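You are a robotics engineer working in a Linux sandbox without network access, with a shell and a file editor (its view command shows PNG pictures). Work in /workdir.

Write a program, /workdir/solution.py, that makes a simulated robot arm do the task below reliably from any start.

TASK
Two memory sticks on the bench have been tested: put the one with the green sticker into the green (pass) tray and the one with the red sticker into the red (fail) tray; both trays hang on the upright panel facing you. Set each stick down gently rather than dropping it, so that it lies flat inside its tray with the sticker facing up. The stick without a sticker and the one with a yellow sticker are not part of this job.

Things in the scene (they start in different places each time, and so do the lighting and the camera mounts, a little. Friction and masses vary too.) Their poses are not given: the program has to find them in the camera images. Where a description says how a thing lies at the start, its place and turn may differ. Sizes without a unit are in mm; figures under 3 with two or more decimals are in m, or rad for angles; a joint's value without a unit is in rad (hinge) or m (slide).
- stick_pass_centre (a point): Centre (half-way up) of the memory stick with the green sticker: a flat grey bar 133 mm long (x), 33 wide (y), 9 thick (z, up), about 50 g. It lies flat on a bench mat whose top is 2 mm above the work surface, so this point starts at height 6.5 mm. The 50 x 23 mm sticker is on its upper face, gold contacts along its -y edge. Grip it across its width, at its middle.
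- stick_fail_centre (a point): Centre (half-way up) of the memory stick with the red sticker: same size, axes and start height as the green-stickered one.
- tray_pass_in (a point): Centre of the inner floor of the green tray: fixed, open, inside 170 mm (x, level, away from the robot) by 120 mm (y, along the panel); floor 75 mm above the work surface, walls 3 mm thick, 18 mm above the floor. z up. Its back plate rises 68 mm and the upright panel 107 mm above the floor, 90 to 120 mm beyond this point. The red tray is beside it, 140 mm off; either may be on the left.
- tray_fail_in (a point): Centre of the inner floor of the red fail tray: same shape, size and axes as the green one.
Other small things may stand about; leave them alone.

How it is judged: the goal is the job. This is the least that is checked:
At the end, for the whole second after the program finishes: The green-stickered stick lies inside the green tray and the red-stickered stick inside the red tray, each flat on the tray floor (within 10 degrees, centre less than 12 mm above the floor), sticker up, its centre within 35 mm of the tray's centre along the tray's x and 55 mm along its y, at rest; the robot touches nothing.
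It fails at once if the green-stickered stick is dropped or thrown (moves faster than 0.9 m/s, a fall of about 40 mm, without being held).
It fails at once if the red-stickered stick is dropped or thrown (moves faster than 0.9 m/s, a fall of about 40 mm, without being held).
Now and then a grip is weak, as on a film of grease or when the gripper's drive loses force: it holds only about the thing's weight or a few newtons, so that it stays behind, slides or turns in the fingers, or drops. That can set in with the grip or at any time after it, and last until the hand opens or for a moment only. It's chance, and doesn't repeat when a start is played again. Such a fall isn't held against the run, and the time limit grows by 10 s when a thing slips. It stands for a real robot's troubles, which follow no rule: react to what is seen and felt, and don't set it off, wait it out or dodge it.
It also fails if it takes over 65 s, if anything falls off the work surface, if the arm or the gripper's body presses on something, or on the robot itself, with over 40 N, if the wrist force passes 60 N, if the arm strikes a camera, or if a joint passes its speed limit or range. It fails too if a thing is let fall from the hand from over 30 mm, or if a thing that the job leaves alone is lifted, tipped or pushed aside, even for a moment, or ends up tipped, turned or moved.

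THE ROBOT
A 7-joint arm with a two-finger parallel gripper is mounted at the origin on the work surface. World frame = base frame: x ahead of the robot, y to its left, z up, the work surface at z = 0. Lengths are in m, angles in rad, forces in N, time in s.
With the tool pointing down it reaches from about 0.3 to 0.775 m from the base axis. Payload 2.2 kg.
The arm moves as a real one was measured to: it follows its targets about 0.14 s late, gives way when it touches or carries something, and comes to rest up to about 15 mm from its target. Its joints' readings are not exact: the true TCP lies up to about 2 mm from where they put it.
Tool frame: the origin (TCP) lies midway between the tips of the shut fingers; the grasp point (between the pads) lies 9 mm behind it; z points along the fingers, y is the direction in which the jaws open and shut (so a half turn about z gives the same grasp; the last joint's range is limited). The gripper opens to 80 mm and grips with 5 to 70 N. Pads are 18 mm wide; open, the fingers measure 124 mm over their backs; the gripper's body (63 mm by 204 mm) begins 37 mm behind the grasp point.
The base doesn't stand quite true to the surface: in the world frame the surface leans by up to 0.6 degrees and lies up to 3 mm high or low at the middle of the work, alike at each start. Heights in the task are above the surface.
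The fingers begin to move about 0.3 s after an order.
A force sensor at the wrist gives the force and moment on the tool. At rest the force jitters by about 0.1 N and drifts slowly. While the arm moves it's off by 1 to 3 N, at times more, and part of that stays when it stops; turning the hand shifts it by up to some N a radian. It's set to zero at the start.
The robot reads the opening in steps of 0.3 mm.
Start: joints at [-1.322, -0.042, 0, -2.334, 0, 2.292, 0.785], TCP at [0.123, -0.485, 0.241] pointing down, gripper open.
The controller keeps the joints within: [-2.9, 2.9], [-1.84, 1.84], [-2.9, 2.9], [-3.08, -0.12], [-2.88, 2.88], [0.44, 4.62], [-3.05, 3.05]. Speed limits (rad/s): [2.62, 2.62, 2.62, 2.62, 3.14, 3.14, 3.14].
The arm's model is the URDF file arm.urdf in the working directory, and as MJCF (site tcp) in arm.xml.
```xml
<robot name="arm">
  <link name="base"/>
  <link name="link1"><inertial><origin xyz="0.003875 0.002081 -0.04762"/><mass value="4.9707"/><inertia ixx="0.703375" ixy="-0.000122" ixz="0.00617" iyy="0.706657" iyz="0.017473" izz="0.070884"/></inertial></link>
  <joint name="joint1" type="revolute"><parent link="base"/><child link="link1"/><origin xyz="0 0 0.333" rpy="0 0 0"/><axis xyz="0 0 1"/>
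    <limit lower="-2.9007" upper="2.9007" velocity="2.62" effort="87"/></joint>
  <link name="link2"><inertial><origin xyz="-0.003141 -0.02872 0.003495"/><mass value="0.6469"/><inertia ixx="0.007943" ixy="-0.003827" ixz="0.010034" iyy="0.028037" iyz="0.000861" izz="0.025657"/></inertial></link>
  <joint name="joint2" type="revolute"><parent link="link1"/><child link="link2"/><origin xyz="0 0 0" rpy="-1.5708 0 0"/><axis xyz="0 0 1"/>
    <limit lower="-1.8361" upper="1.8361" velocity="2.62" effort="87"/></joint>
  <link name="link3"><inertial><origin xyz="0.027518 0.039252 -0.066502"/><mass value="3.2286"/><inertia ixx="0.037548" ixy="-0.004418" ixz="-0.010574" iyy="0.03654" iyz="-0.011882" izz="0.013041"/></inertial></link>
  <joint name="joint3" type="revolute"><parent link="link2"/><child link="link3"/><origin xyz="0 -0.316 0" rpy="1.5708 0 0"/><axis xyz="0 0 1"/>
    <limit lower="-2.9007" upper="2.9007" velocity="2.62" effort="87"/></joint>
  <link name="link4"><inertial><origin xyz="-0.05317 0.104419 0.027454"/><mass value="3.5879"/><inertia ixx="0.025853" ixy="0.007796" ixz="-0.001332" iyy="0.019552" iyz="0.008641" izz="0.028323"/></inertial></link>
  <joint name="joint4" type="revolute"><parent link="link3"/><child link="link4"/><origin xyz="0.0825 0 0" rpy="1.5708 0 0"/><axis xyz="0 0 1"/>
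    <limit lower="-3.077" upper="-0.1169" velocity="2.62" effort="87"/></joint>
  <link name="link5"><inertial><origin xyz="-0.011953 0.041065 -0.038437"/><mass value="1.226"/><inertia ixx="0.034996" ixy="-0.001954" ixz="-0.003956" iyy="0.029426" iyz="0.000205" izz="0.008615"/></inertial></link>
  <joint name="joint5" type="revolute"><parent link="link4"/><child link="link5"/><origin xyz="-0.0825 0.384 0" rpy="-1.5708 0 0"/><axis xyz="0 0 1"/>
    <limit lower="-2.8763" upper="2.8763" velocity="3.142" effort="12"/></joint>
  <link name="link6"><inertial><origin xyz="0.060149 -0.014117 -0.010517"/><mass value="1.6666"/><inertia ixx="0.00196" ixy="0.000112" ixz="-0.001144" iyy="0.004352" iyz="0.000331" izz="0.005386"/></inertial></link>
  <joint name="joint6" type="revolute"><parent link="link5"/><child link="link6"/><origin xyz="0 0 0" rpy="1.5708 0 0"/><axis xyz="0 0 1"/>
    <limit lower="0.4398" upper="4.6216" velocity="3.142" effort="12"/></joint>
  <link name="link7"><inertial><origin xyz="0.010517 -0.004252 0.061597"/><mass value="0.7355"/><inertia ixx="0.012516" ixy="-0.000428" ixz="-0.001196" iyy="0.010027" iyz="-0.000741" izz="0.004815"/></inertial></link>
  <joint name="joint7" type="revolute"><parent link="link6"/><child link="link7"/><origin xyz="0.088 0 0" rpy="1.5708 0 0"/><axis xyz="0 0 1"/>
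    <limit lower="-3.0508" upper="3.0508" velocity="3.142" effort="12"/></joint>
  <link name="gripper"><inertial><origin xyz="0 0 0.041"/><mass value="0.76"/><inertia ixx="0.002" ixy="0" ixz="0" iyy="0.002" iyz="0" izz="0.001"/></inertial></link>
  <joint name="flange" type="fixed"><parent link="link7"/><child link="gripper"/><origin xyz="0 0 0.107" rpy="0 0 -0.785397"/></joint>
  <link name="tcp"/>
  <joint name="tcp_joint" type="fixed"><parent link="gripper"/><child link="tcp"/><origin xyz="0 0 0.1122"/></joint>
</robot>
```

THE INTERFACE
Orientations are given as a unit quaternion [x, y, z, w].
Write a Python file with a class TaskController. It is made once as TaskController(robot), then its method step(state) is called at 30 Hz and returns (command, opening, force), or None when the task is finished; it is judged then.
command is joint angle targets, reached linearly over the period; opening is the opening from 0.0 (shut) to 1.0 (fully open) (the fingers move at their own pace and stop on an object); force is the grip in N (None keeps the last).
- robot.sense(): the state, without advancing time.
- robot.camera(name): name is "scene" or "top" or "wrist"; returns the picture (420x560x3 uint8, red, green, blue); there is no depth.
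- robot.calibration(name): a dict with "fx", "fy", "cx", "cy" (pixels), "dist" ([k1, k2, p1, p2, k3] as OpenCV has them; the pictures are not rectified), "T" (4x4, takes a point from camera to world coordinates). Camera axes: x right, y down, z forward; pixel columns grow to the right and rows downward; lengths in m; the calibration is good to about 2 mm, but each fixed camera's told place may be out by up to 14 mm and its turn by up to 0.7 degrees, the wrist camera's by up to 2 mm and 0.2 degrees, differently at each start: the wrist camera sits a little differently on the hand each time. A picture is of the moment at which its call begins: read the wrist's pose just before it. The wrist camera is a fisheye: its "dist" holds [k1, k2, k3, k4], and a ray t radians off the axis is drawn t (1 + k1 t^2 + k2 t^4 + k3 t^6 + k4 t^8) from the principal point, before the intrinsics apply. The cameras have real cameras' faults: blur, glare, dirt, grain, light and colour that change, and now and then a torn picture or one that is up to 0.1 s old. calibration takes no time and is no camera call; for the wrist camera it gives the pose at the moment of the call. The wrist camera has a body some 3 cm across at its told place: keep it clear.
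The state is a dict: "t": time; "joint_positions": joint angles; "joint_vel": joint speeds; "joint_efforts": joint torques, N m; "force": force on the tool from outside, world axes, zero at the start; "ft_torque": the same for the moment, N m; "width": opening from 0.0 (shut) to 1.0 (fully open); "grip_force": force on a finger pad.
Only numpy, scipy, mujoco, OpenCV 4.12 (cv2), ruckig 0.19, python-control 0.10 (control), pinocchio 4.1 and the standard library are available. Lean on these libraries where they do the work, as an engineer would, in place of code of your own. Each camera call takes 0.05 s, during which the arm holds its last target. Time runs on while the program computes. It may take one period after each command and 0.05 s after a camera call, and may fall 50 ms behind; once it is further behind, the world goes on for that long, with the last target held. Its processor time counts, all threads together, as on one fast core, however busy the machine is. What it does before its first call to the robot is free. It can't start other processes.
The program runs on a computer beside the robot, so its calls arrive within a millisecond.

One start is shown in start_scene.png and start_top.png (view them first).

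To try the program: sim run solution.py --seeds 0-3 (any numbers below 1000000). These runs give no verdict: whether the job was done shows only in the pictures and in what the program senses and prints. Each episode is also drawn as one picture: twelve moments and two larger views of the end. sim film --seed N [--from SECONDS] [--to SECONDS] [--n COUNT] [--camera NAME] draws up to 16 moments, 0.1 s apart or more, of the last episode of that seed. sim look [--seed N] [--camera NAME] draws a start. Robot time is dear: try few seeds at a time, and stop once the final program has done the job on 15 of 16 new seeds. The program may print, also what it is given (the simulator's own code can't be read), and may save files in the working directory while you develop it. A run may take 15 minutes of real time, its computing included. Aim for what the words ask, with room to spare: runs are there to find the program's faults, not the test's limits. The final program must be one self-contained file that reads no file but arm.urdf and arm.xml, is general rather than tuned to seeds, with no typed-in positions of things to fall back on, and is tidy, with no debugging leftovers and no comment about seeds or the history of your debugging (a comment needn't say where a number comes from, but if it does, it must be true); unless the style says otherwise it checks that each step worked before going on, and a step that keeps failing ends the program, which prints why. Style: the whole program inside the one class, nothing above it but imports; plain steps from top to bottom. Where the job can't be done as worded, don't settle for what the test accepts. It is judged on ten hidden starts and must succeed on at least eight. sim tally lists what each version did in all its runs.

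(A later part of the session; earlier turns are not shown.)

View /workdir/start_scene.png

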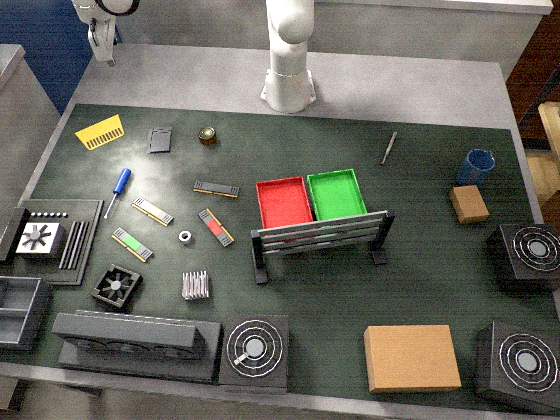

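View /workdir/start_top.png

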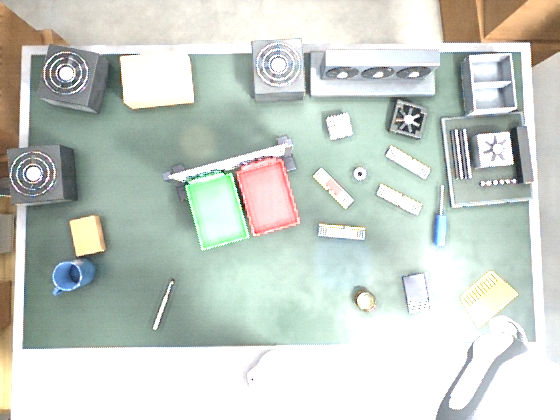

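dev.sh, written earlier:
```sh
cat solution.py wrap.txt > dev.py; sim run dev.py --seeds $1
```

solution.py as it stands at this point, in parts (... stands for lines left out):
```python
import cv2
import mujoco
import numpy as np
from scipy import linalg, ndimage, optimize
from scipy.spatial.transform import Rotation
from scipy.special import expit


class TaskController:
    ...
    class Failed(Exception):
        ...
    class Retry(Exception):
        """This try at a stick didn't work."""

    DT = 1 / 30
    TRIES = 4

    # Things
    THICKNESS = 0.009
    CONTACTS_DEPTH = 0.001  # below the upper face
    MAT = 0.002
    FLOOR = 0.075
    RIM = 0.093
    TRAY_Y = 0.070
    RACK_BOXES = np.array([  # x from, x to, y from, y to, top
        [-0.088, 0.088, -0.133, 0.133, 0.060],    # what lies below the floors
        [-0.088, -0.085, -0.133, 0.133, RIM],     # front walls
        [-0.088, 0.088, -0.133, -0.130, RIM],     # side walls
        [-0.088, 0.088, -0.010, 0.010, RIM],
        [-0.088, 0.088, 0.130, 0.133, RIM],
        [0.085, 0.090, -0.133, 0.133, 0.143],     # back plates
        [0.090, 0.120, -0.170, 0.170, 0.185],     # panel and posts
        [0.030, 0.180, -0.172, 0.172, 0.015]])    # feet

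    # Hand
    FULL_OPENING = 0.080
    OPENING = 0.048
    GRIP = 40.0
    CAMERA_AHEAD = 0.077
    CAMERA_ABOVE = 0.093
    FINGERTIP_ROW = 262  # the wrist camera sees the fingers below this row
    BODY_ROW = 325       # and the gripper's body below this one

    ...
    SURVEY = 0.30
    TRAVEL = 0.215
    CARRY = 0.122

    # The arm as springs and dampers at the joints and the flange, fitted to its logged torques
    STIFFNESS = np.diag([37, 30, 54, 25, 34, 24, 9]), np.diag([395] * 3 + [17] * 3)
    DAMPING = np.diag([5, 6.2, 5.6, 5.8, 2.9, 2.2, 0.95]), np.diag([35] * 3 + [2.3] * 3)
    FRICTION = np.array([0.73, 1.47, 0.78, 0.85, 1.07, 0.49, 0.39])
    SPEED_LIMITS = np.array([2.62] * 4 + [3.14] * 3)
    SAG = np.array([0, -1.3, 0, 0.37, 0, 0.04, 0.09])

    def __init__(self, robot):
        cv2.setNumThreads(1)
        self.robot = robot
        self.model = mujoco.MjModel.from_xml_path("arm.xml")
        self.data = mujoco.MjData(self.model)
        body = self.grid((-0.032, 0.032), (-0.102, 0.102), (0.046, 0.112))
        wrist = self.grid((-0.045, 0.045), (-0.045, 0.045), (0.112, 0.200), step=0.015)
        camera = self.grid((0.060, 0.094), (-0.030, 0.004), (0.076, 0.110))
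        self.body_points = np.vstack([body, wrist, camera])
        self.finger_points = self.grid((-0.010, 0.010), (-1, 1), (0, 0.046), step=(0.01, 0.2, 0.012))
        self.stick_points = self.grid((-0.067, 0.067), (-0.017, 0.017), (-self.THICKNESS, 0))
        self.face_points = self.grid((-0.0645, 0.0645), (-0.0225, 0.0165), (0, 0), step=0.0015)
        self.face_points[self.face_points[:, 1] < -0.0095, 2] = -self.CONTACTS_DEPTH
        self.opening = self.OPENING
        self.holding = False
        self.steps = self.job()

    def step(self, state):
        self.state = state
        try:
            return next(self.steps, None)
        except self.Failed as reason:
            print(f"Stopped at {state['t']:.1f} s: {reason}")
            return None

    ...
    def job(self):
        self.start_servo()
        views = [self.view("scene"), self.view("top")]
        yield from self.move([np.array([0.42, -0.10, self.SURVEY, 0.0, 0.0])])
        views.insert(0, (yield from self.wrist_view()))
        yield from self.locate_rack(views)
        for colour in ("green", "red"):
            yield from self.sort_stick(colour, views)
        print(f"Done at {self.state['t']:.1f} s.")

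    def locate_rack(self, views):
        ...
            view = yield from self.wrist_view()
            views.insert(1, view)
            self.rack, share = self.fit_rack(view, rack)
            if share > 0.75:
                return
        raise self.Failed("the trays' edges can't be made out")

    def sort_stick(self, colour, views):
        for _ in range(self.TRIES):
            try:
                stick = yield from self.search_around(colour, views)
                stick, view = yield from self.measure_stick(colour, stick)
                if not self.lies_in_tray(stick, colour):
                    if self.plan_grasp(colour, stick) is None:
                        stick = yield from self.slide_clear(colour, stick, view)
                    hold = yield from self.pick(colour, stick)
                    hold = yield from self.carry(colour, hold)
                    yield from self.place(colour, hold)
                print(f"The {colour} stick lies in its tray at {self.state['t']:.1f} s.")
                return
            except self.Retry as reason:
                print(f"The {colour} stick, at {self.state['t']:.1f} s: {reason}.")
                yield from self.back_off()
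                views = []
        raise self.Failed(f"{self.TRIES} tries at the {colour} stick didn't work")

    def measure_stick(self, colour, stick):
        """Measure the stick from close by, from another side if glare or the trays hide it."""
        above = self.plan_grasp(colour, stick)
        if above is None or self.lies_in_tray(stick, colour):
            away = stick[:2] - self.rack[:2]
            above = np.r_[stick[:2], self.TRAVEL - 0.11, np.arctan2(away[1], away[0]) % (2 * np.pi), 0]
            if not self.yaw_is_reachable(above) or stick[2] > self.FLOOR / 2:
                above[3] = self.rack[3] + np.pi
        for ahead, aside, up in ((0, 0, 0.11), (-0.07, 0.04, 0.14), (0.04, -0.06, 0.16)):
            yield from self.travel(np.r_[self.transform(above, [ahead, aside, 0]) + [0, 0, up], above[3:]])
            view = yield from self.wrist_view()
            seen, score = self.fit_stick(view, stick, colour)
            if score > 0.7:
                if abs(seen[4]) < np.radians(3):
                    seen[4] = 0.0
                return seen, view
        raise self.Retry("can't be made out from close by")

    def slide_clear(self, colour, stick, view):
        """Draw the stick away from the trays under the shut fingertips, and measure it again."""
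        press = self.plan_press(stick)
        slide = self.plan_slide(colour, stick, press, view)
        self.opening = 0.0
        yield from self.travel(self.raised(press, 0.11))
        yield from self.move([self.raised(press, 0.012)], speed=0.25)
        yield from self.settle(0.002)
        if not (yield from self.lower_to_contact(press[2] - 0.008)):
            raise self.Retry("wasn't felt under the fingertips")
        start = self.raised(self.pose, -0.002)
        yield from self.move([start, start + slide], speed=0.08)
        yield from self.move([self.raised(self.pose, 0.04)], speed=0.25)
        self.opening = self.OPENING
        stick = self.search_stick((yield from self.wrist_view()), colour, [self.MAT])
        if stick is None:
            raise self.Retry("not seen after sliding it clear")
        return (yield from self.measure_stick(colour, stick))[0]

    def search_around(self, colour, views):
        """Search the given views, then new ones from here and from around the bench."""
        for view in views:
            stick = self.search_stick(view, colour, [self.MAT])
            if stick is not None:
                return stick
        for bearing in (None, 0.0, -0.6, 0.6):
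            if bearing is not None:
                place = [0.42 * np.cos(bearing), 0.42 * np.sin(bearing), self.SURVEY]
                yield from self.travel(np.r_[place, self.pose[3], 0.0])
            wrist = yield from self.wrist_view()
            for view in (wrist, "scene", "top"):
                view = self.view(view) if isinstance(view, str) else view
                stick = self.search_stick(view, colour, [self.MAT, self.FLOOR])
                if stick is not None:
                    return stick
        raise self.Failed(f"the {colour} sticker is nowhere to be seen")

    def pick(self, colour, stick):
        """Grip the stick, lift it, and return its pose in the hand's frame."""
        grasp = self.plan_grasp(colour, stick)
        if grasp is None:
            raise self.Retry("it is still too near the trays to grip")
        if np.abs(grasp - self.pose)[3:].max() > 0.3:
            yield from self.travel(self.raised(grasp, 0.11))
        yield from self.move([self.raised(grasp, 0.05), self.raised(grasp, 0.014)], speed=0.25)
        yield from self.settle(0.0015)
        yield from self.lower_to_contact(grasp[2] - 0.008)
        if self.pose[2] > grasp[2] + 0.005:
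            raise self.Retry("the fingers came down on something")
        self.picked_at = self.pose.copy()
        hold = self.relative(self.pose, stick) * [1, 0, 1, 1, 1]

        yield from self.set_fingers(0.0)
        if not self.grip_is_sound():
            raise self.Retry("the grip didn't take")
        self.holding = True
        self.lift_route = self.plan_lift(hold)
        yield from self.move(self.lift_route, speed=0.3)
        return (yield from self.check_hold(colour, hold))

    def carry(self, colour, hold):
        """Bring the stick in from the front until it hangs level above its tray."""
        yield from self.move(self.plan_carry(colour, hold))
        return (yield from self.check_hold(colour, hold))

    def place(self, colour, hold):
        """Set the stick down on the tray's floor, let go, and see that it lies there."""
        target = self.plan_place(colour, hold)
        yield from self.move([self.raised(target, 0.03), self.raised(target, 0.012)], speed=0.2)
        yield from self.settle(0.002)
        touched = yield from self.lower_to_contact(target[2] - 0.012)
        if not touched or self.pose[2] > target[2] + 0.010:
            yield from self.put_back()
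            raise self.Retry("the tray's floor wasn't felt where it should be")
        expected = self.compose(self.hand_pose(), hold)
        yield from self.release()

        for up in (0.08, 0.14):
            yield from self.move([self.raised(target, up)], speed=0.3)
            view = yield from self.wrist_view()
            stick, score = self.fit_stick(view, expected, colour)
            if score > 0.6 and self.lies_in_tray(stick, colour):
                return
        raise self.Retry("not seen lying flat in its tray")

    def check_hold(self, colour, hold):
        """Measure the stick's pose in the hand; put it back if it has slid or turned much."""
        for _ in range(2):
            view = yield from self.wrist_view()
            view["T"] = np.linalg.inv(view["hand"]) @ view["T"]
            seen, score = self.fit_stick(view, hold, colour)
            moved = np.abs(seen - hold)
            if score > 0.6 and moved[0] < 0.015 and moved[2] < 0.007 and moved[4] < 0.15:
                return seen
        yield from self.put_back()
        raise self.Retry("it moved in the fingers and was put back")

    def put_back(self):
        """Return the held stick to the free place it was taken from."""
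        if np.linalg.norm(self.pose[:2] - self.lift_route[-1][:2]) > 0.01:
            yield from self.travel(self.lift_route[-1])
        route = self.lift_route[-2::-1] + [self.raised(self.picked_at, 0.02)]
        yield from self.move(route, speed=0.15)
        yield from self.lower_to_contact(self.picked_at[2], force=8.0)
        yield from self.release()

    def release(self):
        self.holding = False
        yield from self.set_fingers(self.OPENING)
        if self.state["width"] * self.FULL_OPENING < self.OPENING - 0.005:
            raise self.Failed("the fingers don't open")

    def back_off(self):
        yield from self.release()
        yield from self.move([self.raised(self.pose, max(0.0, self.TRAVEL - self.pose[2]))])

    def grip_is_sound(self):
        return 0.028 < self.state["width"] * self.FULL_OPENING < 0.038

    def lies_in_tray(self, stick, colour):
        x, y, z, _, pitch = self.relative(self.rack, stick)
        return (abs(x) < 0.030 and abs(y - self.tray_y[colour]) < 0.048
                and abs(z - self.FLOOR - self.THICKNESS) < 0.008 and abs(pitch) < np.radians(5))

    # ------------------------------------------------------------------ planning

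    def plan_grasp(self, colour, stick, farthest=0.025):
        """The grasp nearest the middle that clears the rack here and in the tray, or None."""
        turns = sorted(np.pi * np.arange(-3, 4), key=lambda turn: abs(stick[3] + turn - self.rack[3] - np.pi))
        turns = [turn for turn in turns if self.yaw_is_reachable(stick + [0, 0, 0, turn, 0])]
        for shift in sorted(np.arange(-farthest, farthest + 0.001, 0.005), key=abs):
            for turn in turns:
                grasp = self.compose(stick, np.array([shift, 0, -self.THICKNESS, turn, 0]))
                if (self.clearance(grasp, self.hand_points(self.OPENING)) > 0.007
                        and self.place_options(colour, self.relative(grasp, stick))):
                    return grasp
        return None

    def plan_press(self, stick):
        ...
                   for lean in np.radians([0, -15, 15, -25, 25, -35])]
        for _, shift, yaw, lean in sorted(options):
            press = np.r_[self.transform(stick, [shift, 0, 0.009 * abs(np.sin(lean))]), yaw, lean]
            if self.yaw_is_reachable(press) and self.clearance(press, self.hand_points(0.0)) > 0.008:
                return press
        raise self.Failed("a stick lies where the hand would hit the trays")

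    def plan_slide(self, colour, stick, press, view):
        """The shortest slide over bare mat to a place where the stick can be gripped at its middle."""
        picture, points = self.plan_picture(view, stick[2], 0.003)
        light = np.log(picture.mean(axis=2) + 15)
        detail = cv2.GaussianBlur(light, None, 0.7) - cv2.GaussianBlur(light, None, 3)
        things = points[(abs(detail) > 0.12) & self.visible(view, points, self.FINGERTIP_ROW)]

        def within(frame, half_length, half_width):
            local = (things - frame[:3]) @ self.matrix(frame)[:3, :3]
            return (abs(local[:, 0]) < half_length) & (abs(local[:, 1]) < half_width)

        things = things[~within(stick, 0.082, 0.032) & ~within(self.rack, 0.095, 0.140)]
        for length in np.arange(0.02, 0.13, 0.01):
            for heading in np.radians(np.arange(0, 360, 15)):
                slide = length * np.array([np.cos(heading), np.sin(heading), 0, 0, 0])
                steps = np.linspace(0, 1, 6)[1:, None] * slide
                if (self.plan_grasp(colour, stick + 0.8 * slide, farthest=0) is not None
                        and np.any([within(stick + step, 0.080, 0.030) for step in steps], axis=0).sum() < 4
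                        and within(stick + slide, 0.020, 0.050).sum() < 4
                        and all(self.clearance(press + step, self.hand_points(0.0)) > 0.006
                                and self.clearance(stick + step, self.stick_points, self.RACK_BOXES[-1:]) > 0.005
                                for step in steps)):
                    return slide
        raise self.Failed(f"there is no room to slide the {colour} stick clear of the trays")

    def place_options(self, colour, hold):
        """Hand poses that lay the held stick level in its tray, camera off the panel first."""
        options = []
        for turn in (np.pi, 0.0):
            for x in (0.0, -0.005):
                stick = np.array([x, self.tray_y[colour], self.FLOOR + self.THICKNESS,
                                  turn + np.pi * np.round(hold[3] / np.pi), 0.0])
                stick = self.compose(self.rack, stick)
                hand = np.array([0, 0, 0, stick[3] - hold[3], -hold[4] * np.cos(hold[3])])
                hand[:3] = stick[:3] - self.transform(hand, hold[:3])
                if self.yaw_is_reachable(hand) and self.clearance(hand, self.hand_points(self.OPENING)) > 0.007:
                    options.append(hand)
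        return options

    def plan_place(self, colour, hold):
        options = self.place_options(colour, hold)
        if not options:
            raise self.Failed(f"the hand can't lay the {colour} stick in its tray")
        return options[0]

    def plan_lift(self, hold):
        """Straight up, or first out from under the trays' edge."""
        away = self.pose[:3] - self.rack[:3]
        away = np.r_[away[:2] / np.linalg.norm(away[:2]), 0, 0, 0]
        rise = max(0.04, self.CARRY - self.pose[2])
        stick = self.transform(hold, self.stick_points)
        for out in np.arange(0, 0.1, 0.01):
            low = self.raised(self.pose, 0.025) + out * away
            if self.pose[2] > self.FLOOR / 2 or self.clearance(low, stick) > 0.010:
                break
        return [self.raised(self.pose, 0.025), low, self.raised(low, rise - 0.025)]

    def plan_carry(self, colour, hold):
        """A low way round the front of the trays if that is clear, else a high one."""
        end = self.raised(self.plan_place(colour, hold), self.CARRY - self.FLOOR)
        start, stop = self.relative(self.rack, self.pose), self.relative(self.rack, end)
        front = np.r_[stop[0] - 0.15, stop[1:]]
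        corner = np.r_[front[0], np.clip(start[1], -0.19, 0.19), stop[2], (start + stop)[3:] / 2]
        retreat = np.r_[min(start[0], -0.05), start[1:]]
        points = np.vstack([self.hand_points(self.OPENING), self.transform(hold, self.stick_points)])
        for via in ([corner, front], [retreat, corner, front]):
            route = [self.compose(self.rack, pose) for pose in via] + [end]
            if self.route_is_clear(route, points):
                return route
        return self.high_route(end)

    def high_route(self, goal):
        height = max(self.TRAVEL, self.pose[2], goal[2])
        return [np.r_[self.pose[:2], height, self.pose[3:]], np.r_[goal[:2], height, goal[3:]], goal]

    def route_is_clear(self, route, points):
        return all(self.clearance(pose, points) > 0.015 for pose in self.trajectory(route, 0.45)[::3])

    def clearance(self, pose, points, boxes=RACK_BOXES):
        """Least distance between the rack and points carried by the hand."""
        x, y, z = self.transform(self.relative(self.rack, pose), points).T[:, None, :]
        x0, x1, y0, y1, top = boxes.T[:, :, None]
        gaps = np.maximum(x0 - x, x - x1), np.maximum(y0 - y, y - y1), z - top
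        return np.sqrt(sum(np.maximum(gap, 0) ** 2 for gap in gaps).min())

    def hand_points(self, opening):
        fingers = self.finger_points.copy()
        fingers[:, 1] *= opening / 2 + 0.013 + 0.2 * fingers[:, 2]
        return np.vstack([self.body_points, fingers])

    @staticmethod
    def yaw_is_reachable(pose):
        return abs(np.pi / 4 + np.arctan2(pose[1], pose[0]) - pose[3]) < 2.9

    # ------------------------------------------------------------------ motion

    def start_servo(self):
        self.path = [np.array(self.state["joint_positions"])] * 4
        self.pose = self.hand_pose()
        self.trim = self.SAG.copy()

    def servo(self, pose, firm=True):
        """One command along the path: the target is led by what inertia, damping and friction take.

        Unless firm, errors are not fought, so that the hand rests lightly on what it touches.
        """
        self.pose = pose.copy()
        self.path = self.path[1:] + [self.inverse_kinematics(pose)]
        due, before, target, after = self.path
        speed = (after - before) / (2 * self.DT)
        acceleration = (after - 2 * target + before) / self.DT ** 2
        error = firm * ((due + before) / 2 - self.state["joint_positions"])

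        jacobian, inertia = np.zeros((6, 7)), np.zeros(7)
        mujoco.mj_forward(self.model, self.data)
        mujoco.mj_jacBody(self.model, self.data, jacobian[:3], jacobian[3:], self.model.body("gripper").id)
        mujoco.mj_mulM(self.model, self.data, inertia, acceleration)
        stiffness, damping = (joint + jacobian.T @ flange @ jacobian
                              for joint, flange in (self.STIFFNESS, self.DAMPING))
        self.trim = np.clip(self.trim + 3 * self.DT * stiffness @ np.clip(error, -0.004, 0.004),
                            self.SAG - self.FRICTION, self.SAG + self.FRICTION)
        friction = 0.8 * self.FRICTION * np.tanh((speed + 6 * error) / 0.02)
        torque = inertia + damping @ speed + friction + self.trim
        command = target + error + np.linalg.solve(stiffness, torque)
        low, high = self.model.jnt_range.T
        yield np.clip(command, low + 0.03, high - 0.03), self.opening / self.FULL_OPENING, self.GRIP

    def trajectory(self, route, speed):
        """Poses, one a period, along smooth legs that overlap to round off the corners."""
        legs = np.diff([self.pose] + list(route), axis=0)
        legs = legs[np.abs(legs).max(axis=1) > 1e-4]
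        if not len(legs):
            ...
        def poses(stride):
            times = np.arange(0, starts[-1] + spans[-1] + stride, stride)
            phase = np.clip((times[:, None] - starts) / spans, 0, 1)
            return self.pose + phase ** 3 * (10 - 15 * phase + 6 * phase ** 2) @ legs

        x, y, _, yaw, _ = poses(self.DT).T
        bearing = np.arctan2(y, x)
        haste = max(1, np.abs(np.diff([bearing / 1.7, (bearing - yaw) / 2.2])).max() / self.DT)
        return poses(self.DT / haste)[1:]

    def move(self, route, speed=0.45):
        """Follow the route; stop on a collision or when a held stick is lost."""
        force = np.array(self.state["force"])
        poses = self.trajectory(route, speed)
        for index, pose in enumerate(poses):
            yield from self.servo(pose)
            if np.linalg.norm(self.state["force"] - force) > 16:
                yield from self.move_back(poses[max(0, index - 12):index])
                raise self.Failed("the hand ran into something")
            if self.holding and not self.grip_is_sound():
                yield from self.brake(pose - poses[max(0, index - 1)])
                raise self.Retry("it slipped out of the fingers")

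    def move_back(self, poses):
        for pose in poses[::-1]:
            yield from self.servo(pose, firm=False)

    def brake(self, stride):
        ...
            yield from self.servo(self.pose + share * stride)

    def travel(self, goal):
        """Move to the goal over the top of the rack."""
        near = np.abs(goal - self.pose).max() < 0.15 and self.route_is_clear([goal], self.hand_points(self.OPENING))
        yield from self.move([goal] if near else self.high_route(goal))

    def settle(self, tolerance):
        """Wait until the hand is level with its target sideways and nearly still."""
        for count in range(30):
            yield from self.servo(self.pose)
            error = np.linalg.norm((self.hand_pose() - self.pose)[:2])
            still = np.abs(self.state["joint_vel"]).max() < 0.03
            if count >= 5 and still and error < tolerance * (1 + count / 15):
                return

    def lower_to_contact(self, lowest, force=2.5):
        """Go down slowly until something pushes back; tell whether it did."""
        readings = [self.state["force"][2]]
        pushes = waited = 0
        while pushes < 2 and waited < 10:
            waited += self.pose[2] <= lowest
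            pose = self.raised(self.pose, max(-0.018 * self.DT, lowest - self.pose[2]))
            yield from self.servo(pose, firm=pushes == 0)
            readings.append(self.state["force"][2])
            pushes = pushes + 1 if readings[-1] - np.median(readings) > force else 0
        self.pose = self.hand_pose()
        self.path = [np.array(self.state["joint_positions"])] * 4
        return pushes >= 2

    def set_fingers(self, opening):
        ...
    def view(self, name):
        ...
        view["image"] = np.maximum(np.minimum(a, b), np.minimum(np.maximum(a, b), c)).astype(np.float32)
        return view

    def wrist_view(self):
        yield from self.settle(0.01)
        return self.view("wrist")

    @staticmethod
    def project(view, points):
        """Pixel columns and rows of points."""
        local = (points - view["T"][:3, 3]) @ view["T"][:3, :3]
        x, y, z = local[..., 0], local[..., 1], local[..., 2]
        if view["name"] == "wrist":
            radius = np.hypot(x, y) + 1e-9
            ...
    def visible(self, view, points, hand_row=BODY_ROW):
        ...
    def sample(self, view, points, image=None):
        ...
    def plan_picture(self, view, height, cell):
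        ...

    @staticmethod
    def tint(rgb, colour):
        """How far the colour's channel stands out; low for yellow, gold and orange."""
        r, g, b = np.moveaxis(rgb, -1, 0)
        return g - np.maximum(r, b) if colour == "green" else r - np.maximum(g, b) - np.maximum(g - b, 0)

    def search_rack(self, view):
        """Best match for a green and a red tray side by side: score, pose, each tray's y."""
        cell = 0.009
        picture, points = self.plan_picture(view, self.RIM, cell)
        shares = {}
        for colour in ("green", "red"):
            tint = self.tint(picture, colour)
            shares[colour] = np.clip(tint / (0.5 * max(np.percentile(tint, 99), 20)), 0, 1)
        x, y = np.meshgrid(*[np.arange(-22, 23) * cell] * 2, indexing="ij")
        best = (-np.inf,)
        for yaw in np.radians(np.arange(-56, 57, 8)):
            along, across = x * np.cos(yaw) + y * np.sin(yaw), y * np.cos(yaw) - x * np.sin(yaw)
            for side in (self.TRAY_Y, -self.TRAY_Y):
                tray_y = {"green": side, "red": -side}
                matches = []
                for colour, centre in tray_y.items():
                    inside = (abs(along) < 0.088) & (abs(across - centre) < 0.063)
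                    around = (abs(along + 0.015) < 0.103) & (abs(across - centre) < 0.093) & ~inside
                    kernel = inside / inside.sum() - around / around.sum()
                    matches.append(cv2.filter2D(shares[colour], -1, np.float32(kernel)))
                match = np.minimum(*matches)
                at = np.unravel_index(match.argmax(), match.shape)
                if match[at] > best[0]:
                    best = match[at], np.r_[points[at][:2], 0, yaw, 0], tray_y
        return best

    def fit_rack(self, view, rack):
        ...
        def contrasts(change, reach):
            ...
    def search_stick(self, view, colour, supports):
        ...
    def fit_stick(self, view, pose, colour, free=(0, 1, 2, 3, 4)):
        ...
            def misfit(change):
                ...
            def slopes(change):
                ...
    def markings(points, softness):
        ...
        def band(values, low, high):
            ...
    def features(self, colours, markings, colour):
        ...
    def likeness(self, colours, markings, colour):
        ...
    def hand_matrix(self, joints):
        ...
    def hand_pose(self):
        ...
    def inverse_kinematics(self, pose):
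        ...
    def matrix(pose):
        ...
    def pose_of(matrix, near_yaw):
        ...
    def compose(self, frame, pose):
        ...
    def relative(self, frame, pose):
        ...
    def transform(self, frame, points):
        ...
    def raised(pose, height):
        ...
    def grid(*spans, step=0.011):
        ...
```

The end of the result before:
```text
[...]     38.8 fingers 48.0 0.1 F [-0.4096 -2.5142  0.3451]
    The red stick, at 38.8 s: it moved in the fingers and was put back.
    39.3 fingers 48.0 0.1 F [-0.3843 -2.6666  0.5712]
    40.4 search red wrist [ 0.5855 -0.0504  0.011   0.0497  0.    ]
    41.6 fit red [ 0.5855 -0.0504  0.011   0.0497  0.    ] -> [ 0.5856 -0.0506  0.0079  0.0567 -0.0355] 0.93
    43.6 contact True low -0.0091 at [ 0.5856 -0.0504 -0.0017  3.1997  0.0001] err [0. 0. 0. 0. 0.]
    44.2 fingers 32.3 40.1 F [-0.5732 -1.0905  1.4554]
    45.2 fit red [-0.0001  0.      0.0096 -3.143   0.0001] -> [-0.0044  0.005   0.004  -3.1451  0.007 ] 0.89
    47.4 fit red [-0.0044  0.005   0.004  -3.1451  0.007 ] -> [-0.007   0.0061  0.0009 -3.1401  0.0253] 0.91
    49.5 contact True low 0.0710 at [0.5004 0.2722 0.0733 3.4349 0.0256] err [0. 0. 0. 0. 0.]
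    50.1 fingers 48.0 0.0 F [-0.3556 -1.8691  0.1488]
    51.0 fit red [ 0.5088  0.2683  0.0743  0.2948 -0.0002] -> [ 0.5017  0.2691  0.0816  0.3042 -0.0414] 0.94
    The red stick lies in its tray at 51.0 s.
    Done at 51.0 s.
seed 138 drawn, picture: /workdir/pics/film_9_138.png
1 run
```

```bash
cd /workdir; cat > e4.py <<'E'
exec(open('ed.py').read())
rep("CONTACTS_DEPTH = 0.001","CONTACTS_DEPTH = 0.0025")
rep("OPENING = 0.048","OPENING = 0.047")
rep('''        for colour in ("green", "red"):
            yield from self.sort_stick(colour, views)
''','''        yield from self.sort_stick("green", views)
        tries = yield from self.sort_stick("red", views)
        if tries > 1:  # the red stick may have fallen on the green one
            yield from self.sort_stick("green", [])
''')
block('    def sort_stick','    def lies_in_tray','''    def sort_stick(self, colour, views):
        """Get one stick into its tray; return how many tries that took."""
        for tries in range(1, self.TRIES + 1):
            try:
                if tries > 1:
                    yield from self.recover()
                stick = yield from self.find_stick(colour, views if tries == 1 else [])
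                stick = yield from self.measure_stick(colour, stick)
                if not self.lies_in_tray(stick, colour):
                    if self.plan_grasp(colour, stick) is None:
                        stick = yield from self.slide_clear(colour, stick)
                    hold = yield from self.pick(colour, stick)
                    hold = yield from self.carry(colour, hold)
                    yield from self.place(colour, hold)
                print(f"The {colour} stick lies in its tray at {self.state['t']:.1f} s.")
                return tries
            except self.Retry as reason:
                print(f"The {colour} stick, at {self.state['t']:.1f} s: {reason}.")
        with contextlib.suppress(self.Retry):
            yield from self.recover()
        raise self.Failed(f"{self.TRIES} tries at the {colour} stick didn't work")

    def find_stick(self, colour, views):
        """Search the given views, then new ones from here and from around the bench."""
        for view in views:
            stick = self.search_stick(view, colour, [self.MAT])
            if stick is not None:
                return stick
        for bearing in (None, 0.0, -0.6, 0.6):
            if bearing is not None:
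                place = [0.45 * np.cos(bearing), 0.45 * np.sin(bearing), self.SURVEY]
                yield from self.travel(np.r_[place, bearing + np.pi, 0.0])
            yield from self.settle()
            for name in ("wrist", "scene", "top"):
                stick = self.search_stick(self.view(name), colour, [self.MAT, self.FLOOR])
                if stick is not None:
                    return stick
        raise self.Failed(f"the {colour} sticker is nowhere to be seen: hidden or facing down")

    def measure_stick(self, colour, stick):
        """Measure the stick and its neighbours from close by, from another side if need be."""
        self.things = np.empty((0, 3))
        above = self.plan_grasp(colour, stick)
        if above is None or self.lies_in_tray(stick, colour):
            bearing = np.arctan2(stick[1], stick[0])
            above = np.r_[stick[:2], self.TRAVEL - 0.11, bearing + np.pi, 0.0]
        for ahead, aside, up in ((0, 0, 0.11), (-0.06, -0.06, 0.15), (0.04, 0.06, 0.15)):
            yield from self.travel(self.raised(np.r_[self.transform(above, [ahead, aside, 0]), above[3:]], up))
            view = yield from self.wrist_view()
            seen, score = self.fit_stick(view, stick, colour)
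            if score > 0.65:
                if abs(seen[4]) < np.radians(3):
                    seen[4] = 0.0
                self.things = self.spot_things(view, seen)
                return seen
        raise self.Retry("it can't be made out from close by")

    def slide_clear(self, colour, stick):
        """Draw the stick away from the trays under the shut fingertips, and measure it again."""
        if stick[2] > self.MAT + 2 * self.THICKNESS or stick[4] != 0:
            raise self.Retry("it lies against the trays where the fingers can't get round it")
        press = self.plan_press(stick)
        slide = self.plan_slide(colour, stick, press)
        self.opening = 0.0
        yield from self.travel(self.raised(press, 0.11))
        yield from self.move([self.raised(press, 0.012)], speed=0.25)
        yield from self.settle()
        if not (yield from self.lower_to_contact(press[2] - 0.008)):
            raise self.Retry("it wasn't felt under the fingertips")
        start = self.raised(self.pose, -0.002)
        yield from self.move([start, start + slide], speed=0.08)
        yield from self.move([self.raised(self.pose, 0.11)], speed=0.3)
        self.opening = self.OPENING
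        stick = yield from self.find_stick(colour, [])
        return (yield from self.measure_stick(colour, stick))

    def pick(self, colour, stick):
        """Grip the stick with the fingertips down on what it lies on, lift it, return the hold.

        The hold is the stick's pose in the hand's frame.
        """
        grasp = self.plan_grasp(colour, stick)
        if grasp is None:
            raise self.Retry("it is still too near the trays to grip")
        if np.abs(grasp - self.pose)[3:].max() > 0.3 or np.abs(grasp - self.pose)[:2].max() > 0.03:
            yield from self.travel(self.raised(grasp, 0.11))
        yield from self.move([self.raised(grasp, 0.06), self.raised(grasp, 0.014)], speed=0.25)
        yield from self.settle()
        touched = yield from self.lower_to_contact(grasp[2] - (0.003 if stick[4] else 0.008))
        if self.pose[2] > grasp[2] + 0.005:
            raise self.Retry("the fingers came down on something")
        hold = self.relative(grasp, stick)
        if not touched:
            hold[2] += grasp[2] - self.pose[2]

        yield from self.set_fingers(0.0)
        if not self.is_between_fingers() or self.state["grip_force"] < self.GRIP / 2:
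            raise self.Retry("the grip didn't take")
        self.holding = True
        self.lift_route = self.plan_lift(hold)
        yield from self.move(self.lift_route[1:], speed=0.3)
        hold = yield from self.check_hold(colour, hold)
        if self.state["grip_force"] < self.GRIP / 4:
            raise self.Retry("the grip has lost its force")
        return hold

    def carry(self, colour, hold):
        """Bring the stick, level and in line, to the front of its tray."""
        yield from self.move(self.plan_carry(colour, hold))
        return (yield from self.check_hold(colour, hold))

    def place(self, colour, hold):
        """Set the stick down on the tray's floor, let go, and see that it lies there."""
        target = self.plan_place(colour, hold)
        above = self.raised(target, self.CARRY - self.FLOOR)
        yield from self.move([above], speed=0.3)
        yield from self.move([self.raised(target, 0.010)], speed=0.2)
        yield from self.settle()
        touched = yield from self.lower_to_contact(target[2] - 0.012)
        if self.pose[2] > target[2] + 0.003:  # one end may have touched first
            touched = yield from self.lower_to_contact(target[2] - 0.012, force=6.0)
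        if not touched or self.pose[2] > target[2] + 0.009:
            raise self.Retry("the tray's floor wasn't felt where it should be")
        expected = self.compose(self.pose, hold)
        yield from self.release()

        for up in (0.08, 0.14):
            yield from self.move([self.raised(target, up)], speed=0.3)
            view = yield from self.wrist_view()
            stick, score = self.fit_stick(view, expected, colour)
            if score > 0.6 and self.lies_in_tray(stick, colour):
                return
        raise self.Retry("it isn't seen lying flat in its tray")

    def check_hold(self, colour, hold):
        """Look at the stick in the hand, and return the hold, corrected if it has slid or turned."""
        for _ in range(2):
            view = yield from self.wrist_view()
            view["T"] = np.linalg.inv(view["hand"]) @ view["T"]
            seen, score = self.fit_stick(view, hold, colour, free=(0, 1, 3, 4))
            slid, _, _, _, turned = seen - hold
            if score > 0.5 and abs(slid) < 0.015 and abs(turned) < 0.2:
                return hold + [slid * (abs(slid) > 0.004), 0, 0, 0, turned * (abs(turned) > 0.08)]
        raise self.Retry("it has moved in the fingers")

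    def recover(self):
        """Return a stick still held to the free place it came from, open, and rise for a new look."""
        if self.holding:
            start, *way_up, top = self.lift_route
            yield from self.travel(top)
            yield from self.move(way_up[::-1], speed=0.15)
            yield from self.lower_to_contact(start[2], force=8.0)
        yield from self.release()
        yield from self.move([self.raised(self.pose, max(0.0, self.TRAVEL - self.pose[2]))])

    def release(self):
        self.holding = False
        yield from self.set_fingers(self.OPENING)
        if self.state["width"] * self.FULL_OPENING < self.OPENING - 0.008:
            raise self.Failed("the fingers don't open")

    def is_between_fingers(self):
        return 0.028 < self.state["width"] * self.FULL_OPENING < 0.038

''')
rep("import cv2\n","import contextlib\n\nimport cv2\n")
rep('''        for shift in sorted(np.arange(-farthest, farthest + 0.001, 0.005), key=abs):
''','''
        def cost(shift):
            beside = self.compose(stick, np.array([shift, 0, 0, 0, 0]))
            return abs(shift) + 0.001 * self.within(self.things, beside, 0.014, 0.042).sum()

        for shift in sorted(np.arange(-farthest, farthest + 0.001, 0.005), key=cost):
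''')
rep('"""The grasp nearest the middle that clears the rack here and in the tray, or None."""','"""A grasp near the middle, off other things, that clears the rack here and in the tray; or None."""')
block('    def plan_slide','    def place_options','''    def plan_slide(self, colour, stick, press):
        """The shortest slide over bare mat to a place where the stick can be gripped at its middle."""
        hand, feet = self.hand_points(0.0), self.RACK_BOXES[-1:]
        for length in np.arange(0.02, 0.13, 0.01):
            for heading in np.radians(np.arange(0, 360, 15)):
                slide = length * np.array([np.cos(heading), np.sin(heading), 0, 0, 0])
                steps = np.linspace(0, 1, 6)[1:, None] * slide
                swept = [self.within(self.things, stick + step, 0.080, 0.030) for step in steps]
                swept.append(self.within(self.things, stick + slide, 0.020, 0.050))
                if (np.any(swept, axis=0).sum() < 4
                        and self.plan_grasp(colour, stick + 0.8 * slide, farthest=0) is not None
                        and all(self.clearance(press + step, hand) > 0.006 for step in steps)
                        and all(self.clearance(stick + step, self.stick_points, feet) > 0.003 for step in steps)):
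                    return slide
        raise self.Retry("there is no room to slide it clear of the trays")

''')
block('    def plan_lift','    def high_route','''    def plan_lift(self, hold):
        """From here straight up, or first out from under the trays' edge."""
        away = self.pose[:2] - self.rack[:2]
        away = np.r_[away / np.linalg.norm(away), 0, 0, 0]
        stick = self.transform(hold, self.stick_points)
        clear = self.raised(self.pose, 0.025)
        for out in np.arange(0, 0.1, 0.01):
            low = clear + out * away
            if self.pose[2] > self.FLOOR / 2 or self.clearance(low, stick) > 0.010:
                break
        return [self.pose, clear, low, self.raised(low, max(0.015, self.CARRY - low[2]))]

    def plan_carry(self, colour, hold):
        """A low way round to the front of the tray if that is clear, else a high one."""
        end = self.raised(self.plan_place(colour, hold), self.CARRY - self.FLOOR)
        start, stop = self.relative(self.rack, self.pose), self.relative(self.rack, end)
        standoff = min(0.165, np.linalg.norm(end[:2]) - self.NEAREST)
        front = np.r_[stop[0] - standoff, stop[1:]]
        corner = np.r_[front[0], np.clip(start[1], -0.19, 0.19), stop[2], (start + stop)[3:] / 2]
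        retreat = np.r_[min(start[0], -0.05), start[1:]]
        points = np.vstack([self.hand_points(self.OPENING), self.transform(hold, self.stick_points)])
        for via in ([corner, front], [retreat, corner, front]):
            route = [self.compose(self.rack, pose) for pose in via]
            if self.route_is_clear(route, points):
                return route
        return self.high_route(route[-1])

''')
rep("    SPEED_LIMITS =","    NEAREST = 0.32  # least distance kept between the TCP and the base's axis\n    SPEED_LIMITS =")
rep('''        self.pose = pose.copy()
        self.path = self.path[1:]''','''        stride, self.pose = pose - self.pose, pose.copy()
        self.path = self.path[1:]''')
rep('''self.opening / self.FULL_OPENING, self.GRIP
''','''self.opening / self.FULL_OPENING, self.GRIP

        if self.holding and not self.is_between_fingers():
            self.holding = False
            yield from self.brake(stride)
            raise self.Retry("it slipped out of the fingers")
''')
block('    def move(','    def brake','''    def move(self, route, speed=0.45):
        """Follow the route, but back away if the force at the wrist jumps."""
        poses, forces = self.trajectory(route, speed), []
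        for index, pose in enumerate(poses):
            forces.append(self.state["force"])
            yield from self.servo(pose)
            if np.linalg.norm(self.state["force"] - np.median(forces[-20:], axis=0)) > 14:
                self.stand_still()
                yield from self.move([poses[max(0, index - 12)]], speed=0.2)
                raise self.Retry("the hand ran into something")

''')
rep('''        self.pose = self.hand_pose()
        self.path = [np.array(self.state["joint_positions"])] * 4
''','''        self.stand_still()
''')
block('    def start_servo','    def servo','''    def stand_still(self):
        """Start the path anew from where the arm is."""
        self.path = [np.array(self.state["joint_positions"])] * 4
        self.pose = self.hand_pose()

''')
rep("        self.start_servo()\n","        self.stand_still()\n")
rep("        self.holding = False\n        self.steps","        self.holding = False\n        self.trim = self.SAG.copy()\n        self.steps")
rep("except self.Failed as reason","except (self.Failed, self.Retry) as reason")
block('    def settle','    def lower_to','''    def settle(self):
        """Wait, for a second at most, until the hand is still and in line with its target."""
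        for count in range(30):
            yield from self.servo(self.pose)
            error = np.linalg.norm((self.hand_pose() - self.pose)[:2])
            if count >= 4 and error < 0.002 and np.abs(self.state["joint_vel"]).max() < 0.03:
                return

''')
rep("self.settle(0.01)","self.settle()")
rep('''    def search_rack(''','''    def spot_things(self, view, stick):
        """Points on the bench where the picture shows something other than mat, rack or this stick."""
        picture, points = self.plan_picture(view, stick[2], 0.003)
        light = np.log(picture.mean(axis=2) + 15)
        detail = cv2.GaussianBlur(light, None, 0.7) - cv2.GaussianBlur(light, None, 3)
        things = points[(abs(detail) > 0.12) & self.visible(view, points, self.FINGERTIP_ROW)]
        return things[~self.within(things, stick, 0.082, 0.029) & ~self.within(things, self.rack, 0.095, 0.140)]

    def search_rack(''')
rep('''    @staticmethod
    def raised''','''    def within(self, points, frame, half_length, half_width):
        local = (points - frame[:3]) @ self.matrix(frame)[:3, :3]
        return (abs(local[:, 0]) < half_length) & (abs(local[:, 1]) < half_width)

    @staticmethod
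    def raised''')
save()
E
python3 e4.py; cat >> wrap.txt <<'E'
    def pick(s,c,st):
        g=s.plan_grasp(c,st)
        if g is not None: print('hold',s.relative(g,st),'things near',s.within(s.things,st,.04,.05).sum())
        return (yield from super().pick(c,st))
E
cat > kin.py <<'E'
# planner and IK check over random layouts, no simulator
import numpy as np,collections
from solution import TaskController as TC
from multiprocessing import Pool
def one(seed):
    r=np.random.default_rng(seed); c=TC(None); c.things=np.empty((0,3))
    c.rack=np.array([r.uniform(.45,.62),r.uniform(.08,.33),0,r.uniform(.17,.47),0]); c.tray_y={'g':r.choice([-.07,.07])}
    while True:
        st=np.array([r.uniform(.33,.71),r.uniform(-.45,.03),.011,r.uniform(-3.14,3.14),0])
        if c.clearance(st+[0,0,0,0,0],c.stick_points,c.RACK_BOXES[-1:])>.01 and c.clearance(st,np.zeros((1,3)))>.02 and np.hypot(*st[:2])<.77: break
    c.state=dict(joint_positions=np.array([-1.322,-.042,0,-2.334,0,2.292,.785])); c.stand_still(); Q=[]; P=[]
    def go(route,sp=.45):
        for p in c.trajectory(route,sp): q=c.inverse_kinematics(p); c.path=[q]*4; c.pose=p; Q.append(q); P.append(p)
    tag='plain'
    try:
        go([np.array([.42,-.1,.3,0,0])]); go([np.r_[c.transform(c.rack,[-.107,0,.255]),c.rack[3],0]])
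        g=c.plan_grasp('g',st)
        if g is None:
            go(c.high_route(np.r_[st[:2],.215,np.arctan2(st[1],st[0])+np.pi,0]))
            p=c.plan_press(st); sl=c.plan_slide('g',st,p); tag='slide lean%d'%round(np.degrees(p[4])); go(c.high_route(p)); go([p+sl]); st=st+sl; g=c.plan_grasp('g',st)
        go(c.high_route(g)); h=c.relative(g,st); go(c.plan_lift(h)[1:]); R=c.plan_carry('g',h); go(R); t=c.plan_place('g',h); go([c.raised(t,.047)]); go([t]); go([c.raised(t,.14)])
        if abs(t[3]-c.rack[3])<1: tag+=' camtopanel'
        if R[0][2]>.2: tag+=' high'
    except (TC.Failed,TC.Retry) as e: tag='FAIL '+str(e); print(seed,e,c.rack.round(2),c.relative(c.rack,st).round(3),c.pose.round(2))
    Q=np.array(Q); lo,hi=c.model.jnt_range.T
    return tag,np.minimum(Q-lo,hi-Q).min(0),abs(np.diff(Q,axis=0)).max(0)*30,np.hypot(*np.array(P)[:,:2].T).min()
with Pool(4) as p: R=p.map(one,range(600))
print(collections.Counter(r[0] for r in R)); print('limit margin',np.min([r[1] for r in R],0).round(2),'speed',np.max([r[2] for r in R],0).round(2),'rmin',min(r[3] for r in R))
E
OMP_NUM_THREADS=1 python3 kin.py
```

```text
156 there is no room to slide it clear of the trays [0.47 0.08 0.   0.2  0.  ] [-0.079 -0.156  0.011  2.516  0.   ] [ 0.43 -0.09  0.22  2.94  0.  ]
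426 there is no room to slide it clear of the trays [0.54 0.12 0.   0.2  0.  ] [-0.057 -0.181  0.011  0.218 -0.   ] [ 0.52 -0.07  0.22  3.01  0.  ]
Counter({'plain': 567, 'slide lean0': 22, 'plain high': 6, 'slide lean0 high': 2, 'FAIL there is no room to slide it clear of the trays': 2, 'slide lean-15': 1})
limit margin [1.58 0.68 2.9  0.02 2.51 1.36 0.05] speed [1.53 2.19 0.   2.2  0.57 2.09 2.48] rmin 0.2943681843772912
```

```bash
cd /workdir; cat > e5.py <<'E'
exec(open('ed.py').read())
rep('''            return self.pose + phase ** 3 * (10 - 15 * phase + 6 * phase ** 2) @ legs
''','''            path = self.pose + phase ** 3 * (10 - 15 * phase + 6 * phase ** 2) @ legs
            path[:, :2] *= np.maximum(1, self.NEAREST / np.linalg.norm(path[:, :2], axis=1, keepdims=True))
            return path
''')
rep("NEAREST = 0.32 ","NEAREST = 0.315 ")
rep('''        standoff = min(0.165, np.linalg.norm(end[:2]) - self.NEAREST)
        front = np.r_[stop[0] - standoff, stop[1:]]
''','''        front = np.r_[stop[0] - min(0.165, np.linalg.norm(end[:2]) - self.NEAREST), stop[1:]]
''')
save()
E
python3 e5.py; cat > k2.py <<'E'
import numpy as np
from solution import TaskController as TC
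np.set_printoptions(precision=3,suppress=True)
for rack,rel in (([.47,.08,0,.2,0],[-.079,-.156,.011,2.516,0]),([.54,.12,0,.2,0],[-.057,-.181,.011,.218,0])):
  for ty in (.07,-.07):
    c=TC(None); c.things=np.empty((0,3)); c.rack=np.array(rack); c.tray_y={'g':ty}; st=c.compose(c.rack,np.array(rel)); c.pose=np.array([.4,0,.2,3,0])
    p=c.plan_press(st); print(c.relative(c.rack,p))
    for L in (.06,.1,.12):
      sl=np.r_[c.matrix(c.rack)[:2,:2]@[0,-L],0,0,0]; print(L,c.plan_grasp('g',st+.8*sl,0),c.plan_grasp('g',st+sl),c.clearance(p+sl,c.hand_points(0)))
E
python3 k2.py
```

```text
[-0.055 -0.174  0.011  1.571  0.   ]
0.06 None None 0.006567333710860462
0.1 None [ 0.443 -0.187  0.002  2.716 -0.   ] 0.04656733371086044
0.12 [ 0.443 -0.183  0.002  2.716 -0.   ] [ 0.447 -0.206  0.002  2.716 -0.   ] 0.06656733371086046
[-0.055 -0.174  0.011  1.571  0.   ]
0.06 None None 0.006567333710860462
0.1 None [ 0.443 -0.187  0.002  2.716 -0.   ] 0.04656733371086044
0.12 [ 0.443 -0.183  0.002  2.716 -0.   ] [ 0.447 -0.206  0.002  2.716 -0.   ] 0.06656733371086046
[-0.057 -0.181  0.011  1.571  0.   ]
0.06 None None 0.013999999999999985
0.1 [ 0.536 -0.147  0.002  0.418 -0.   ] [ 0.54  -0.167  0.002  0.418 -0.   ] 0.053999999999999965
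0.12 [ 0.539 -0.163  0.002  0.418 -0.   ] [ 0.544 -0.186  0.002  0.418 -0.   ] 0.07399999999999993
[-0.057 -0.181  0.011  1.571  0.   ]
0.06 None None 0.013999999999999985
0.1 [ 0.536 -0.147  0.002  0.418 -0.   ] [ 0.54  -0.167  0.002  0.418 -0.   ] 0.053999999999999965
0.12 [ 0.539 -0.163  0.002  0.418 -0.   ] [ 0.544 -0.186  0.002  0.418 -0.   ] 0.07399999999999993
```

```bash
cd /workdir; cat > e6.py <<'E'
exec(open('ed.py').read())
block('    def clearance','    def hand_points','''    def clearance(self, pose, points, boxes=None):
        """Least distance between the rack and points carried along with the pose.

        The trays count as hollow only while the pose is over them.
        """
        local = self.relative(self.rack, pose)
        if boxes is None:
            over_trays = abs(local[0]) < 0.088 and abs(local[1]) < 0.133
            boxes = self.PANEL + (self.HOLLOW_TRAYS if over_trays else self.SOLID_TRAYS) + self.FEET
        x, y, z = self.transform(local, points).T[:, None, :]
        x0, x1, y0, y1, top = np.transpose(boxes)[:, :, None]
        gaps = np.maximum(x0 - x, x - x1), np.maximum(y0 - y, y - y1), z - top
        return np.sqrt(sum(np.maximum(gap, 0) ** 2 for gap in gaps).min())

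''')
block('    RACK_BOXES =','    # Hand','''
    # The rack as boxes standing on the bench: x from, x to, y from, y to, top
    SOLID_TRAYS = [(-0.088, 0.088, -0.133, 0.133, RIM)]
    HOLLOW_TRAYS = [(-0.088, 0.088, -0.133, 0.133, FLOOR - 0.015),  # low, as the fingers go down to it
                    (-0.088, -0.085, -0.133, 0.133, RIM),
                    (-0.088, 0.088, -0.133, -0.130, RIM),
                    (-0.088, 0.088, -0.010, 0.010, RIM),
                    (-0.088, 0.088, 0.130, 0.133, RIM)]
    PANEL = [(0.085, 0.090, -0.133, 0.133, 0.143), (0.090, 0.120, -0.170, 0.170, 0.185)]
    FEET = [(0.030, 0.180, -0.172, 0.172, 0.015)]

''')
rep("hand, feet = self.hand_points(0.0), self.RACK_BOXES[-1:]","hand = self.hand_points(0.0)")
rep("self.stick_points, feet)","self.stick_points, self.FEET)")
save()
E
python3 e6.py; sed -i 's/c.RACK_BOXES\[-1:\]/c.FEET/' kin.py; OMP_NUM_THREADS=1 python3 kin.py; sh dev.sh 119; sh dev.sh 131;  sh dev.sh 102
```

```text
Counter({'plain': 567, 'slide lean0': 23, 'plain high': 6, 'slide lean-15': 2, 'slide lean0 high': 2})
limit margin [1.58 0.68 2.9  0.08 2.32 1.41 0.05] speed [1.53 1.98 0.   2.2  0.64 1.9  2.48] rmin 0.3149999999999999
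seed 119: ran (13.52 s, 0.7 s of it while the program computed)
  peaks (forces smoothed over 0.04 s; joint_speed as a share of its limit): {'wrist_N': 11.89, 'joint_speed': 0.69}
  printed:
    3.5 rack [0.542  0.102  0.     0.2793 0.    ] (array([0.5444, 0.1054, 0.    , 0.3176, 0.    ]), np.float64(1.0)) {'green': 0.07, 'red': -0.07}
    3.5 search green wrist [0.4361 0.0121 0.011  1.6265 0.    ]
    6.9 fit green [0.4361 0.0121 0.011  1.6265 0.    ] -> [0.4391 0.0118 0.0144 1.6207 0.0113] 0.87
    press [0.4391 0.0118 0.0144 3.4592 0.    ] stick [0.4391 0.0118 0.0144 1.6207 0.    ]
    slide [-0.1  0.   0.   0.   0. ]
    10.2 contact True low 0.0064 at [0.4398 0.0117 0.0083 3.46   0.0027] err [0. 0. 0. 0. 0.]
    Stopped at 12.2 s: a place is out of the arm's reach
seed 119 drawn, picture: /workdir/pics/film_10_119.png
1 run
seed 131: ran (24.14 s, 1.62 s of it while the program computed)
  peaks (forces smoothed over 0.04 s; joint_speed as a share of its limit): {'wrist_N': 10.4, 'joint_speed': 0.7}
  printed:
    3.6 rack [0.497  0.156  0.     0.2793 0.    ] (array([0.4947, 0.1657, 0.    , 0.2678, 0.    ]), np.float64(1.0)) {'green': 0.07, 'red': -0.07}
    3.6 search green wrist [ 0.5242 -0.1841  0.011   2.0183  0.    ]
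    6.8 fit green [ 0.5242 -0.1841  0.011   2.0183  0.    ] -> [ 0.5211 -0.1864  0.0105  2.0208 -0.0046] 0.91
    hold [ 0.    -0.     0.009  0.     0.   ] things near 0
    8.9 contact True low -0.0065 at [ 0.521  -0.1866 -0.0016  2.0195  0.0001] err [0. 0. 0. 0. 0.]
    9.5 fingers 32.3 40.1 F [-1.6088  3.0789  0.2709]
    10.5 fit green [ 0.    -0.     0.009  0.     0.   ] -> [ 0.0002  0.0012  0.009  -0.0026 -0.0344] 0.94
    12.3 fit green [0.    0.    0.009 0.    0.   ] -> [ 0.0002  0.0011  0.009  -0.0001 -0.0347] 0.96
    14.6 contact True low 0.0630 at [0.476  0.233  0.0728 3.4082 0.0002] err [0. 0. 0. 0. 0.]
    15.2 fingers 46.8 0.6 F [-1.8641 -0.3447  1.4618]
    16.0 fit green [0.476  0.233  0.0818 3.4082 0.0002] -> [0.4762 0.2324 0.0837 3.4105 0.0007] 0.94
    The green stick lies in its tray at 16.0 s.
    16.0 search red wrist [ 0.4614  0.002   0.011  -3.1094  0.    ]
    17.8 fit red [ 0.4614  0.002   0.011  -3.1094  0.    ] -> [ 0.4572 -0.0019  0.0187 -3.1288 -0.0713] 0.81
    The red stick, at 17.8 s: it lies against the trays where the fingers can't get round it.
    18.4 fingers 47.1 0.0 F [-2.0517  1.2818 -0.0337]
    18.6 search red wrist [ 0.4583 -0.0023  0.011  -3.1297  0.    ]
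    19.4 fit red [ 0.4583 -0.0023  0.011  -3.1297  0.    ] -> [ 0.4571 -0.0021  0.0185 -3.1282 -0.0719] 0.84
    The red stick, at 19.4 s: it lies against the trays where the fingers can't get round it.
    20.0 fingers 47.1 0.0 F [-2.4319  1.3453  0.1584]
    20.2 search red wrist [ 0.4583 -0.0022  0.011  -3.1263  0.    ]
    20.8 fit red [ 0.4583 -0.0022  0.011  -3.1263  0.    ] -> [ 0.457  -0.0021  0.0186 -3.1282 -0.0737] 0.84
    The red stick, at 20.8 s: it lies against the trays where the fingers can't get round it.
    21.4 fingers 47.1 0.0 F [-2.516   1.392   0.1816]
    21.6 search red wrist [ 0.4583 -0.0022  0.011  -3.1263  0.    ]
    22.2 fit red [ 0.4583 -0.0022  0.011  -3.1263  0.    ] -> [ 0.457  -0.002   0.0188 -3.1286 -0.0754] 0.84
    The red stick, at 22.2 s: it lies against the trays where the fingers can't get round it.
    22.8 fingers 47.1 0.0 F [-2.5217  1.3932  0.1948]
    Stopped at 22.8 s: 4 tries at the red stick didn't work
seed 131 drawn, picture: /workdir/pics/film_11_131.png
1 run
seed 102: ran (13.17 s, 1.18 s of it while the program computed)
  peaks (forces smoothed over 0.04 s; joint_speed as a share of its limit): {'wrist_N': 2.15, 'joint_speed': 0.7}
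  printed:
    3.5 rack [0.542  0.12   0.     0.2793 0.    ] (array([0.5445, 0.1205, 0.    , 0.2562, 0.    ]), np.float64(0.9833333333333333)) {'green': -0.07, 'red': 0.07}
    3.5 search green wrist [ 0.4989 -0.0585  0.011   0.6877  0.    ]
    6.9 fit green [ 0.4989 -0.0585  0.011   0.6877  0.    ] -> [ 0.4968 -0.06    0.0086  0.7038 -0.0823] 0.88
    The green stick, at 6.9 s: it lies against the trays where the fingers can't get round it.
    7.6 fingers 47.1 0.0 F [0.7084 0.2417 0.07  ]
    7.8 search green wrist [ 0.4966 -0.0594  0.011   0.6865  0.    ]
    8.4 fit green [ 0.4966 -0.0594  0.011   0.6865  0.    ] -> [ 0.4966 -0.0599  0.0089  0.7104 -0.0988] 0.87
    The green stick, at 8.4 s: it lies against the trays where the fingers can't get round it.
    9.0 fingers 47.1 0.0 F [0.5329 0.3712 0.3022]
    9.2 search green wrist [ 0.4967 -0.0594  0.011   0.6854  0.    ]
    9.8 fit green [ 0.4967 -0.0594  0.011   0.6854  0.    ] -> [ 0.4967 -0.0599  0.0089  0.7096 -0.0909] 0.87
    The green stick, at 9.8 s: it lies against the trays where the fingers can't get round it.
    10.5 fingers 47.1 0.0 F [0.5733 0.1799 0.0976]
    10.7 search green wrist [ 0.4967 -0.0594  0.011   0.6856  0.    ]
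    11.2 fit green [ 0.4967 -0.0594  0.011   0.6856  0.    ] -> [ 0.4967 -0.0599  0.009   0.71   -0.0925] 0.87
    The green stick, at 11.2 s: it lies against the trays where the fingers can't get round it.
    11.8 fingers 47.1 0.0 F [0.669  0.4763 0.1385]
    Stopped at 11.9 s: 4 tries at the green stick didn't work
seed 102 drawn, picture: /workdir/pics/film_12_102.png
1 run
```

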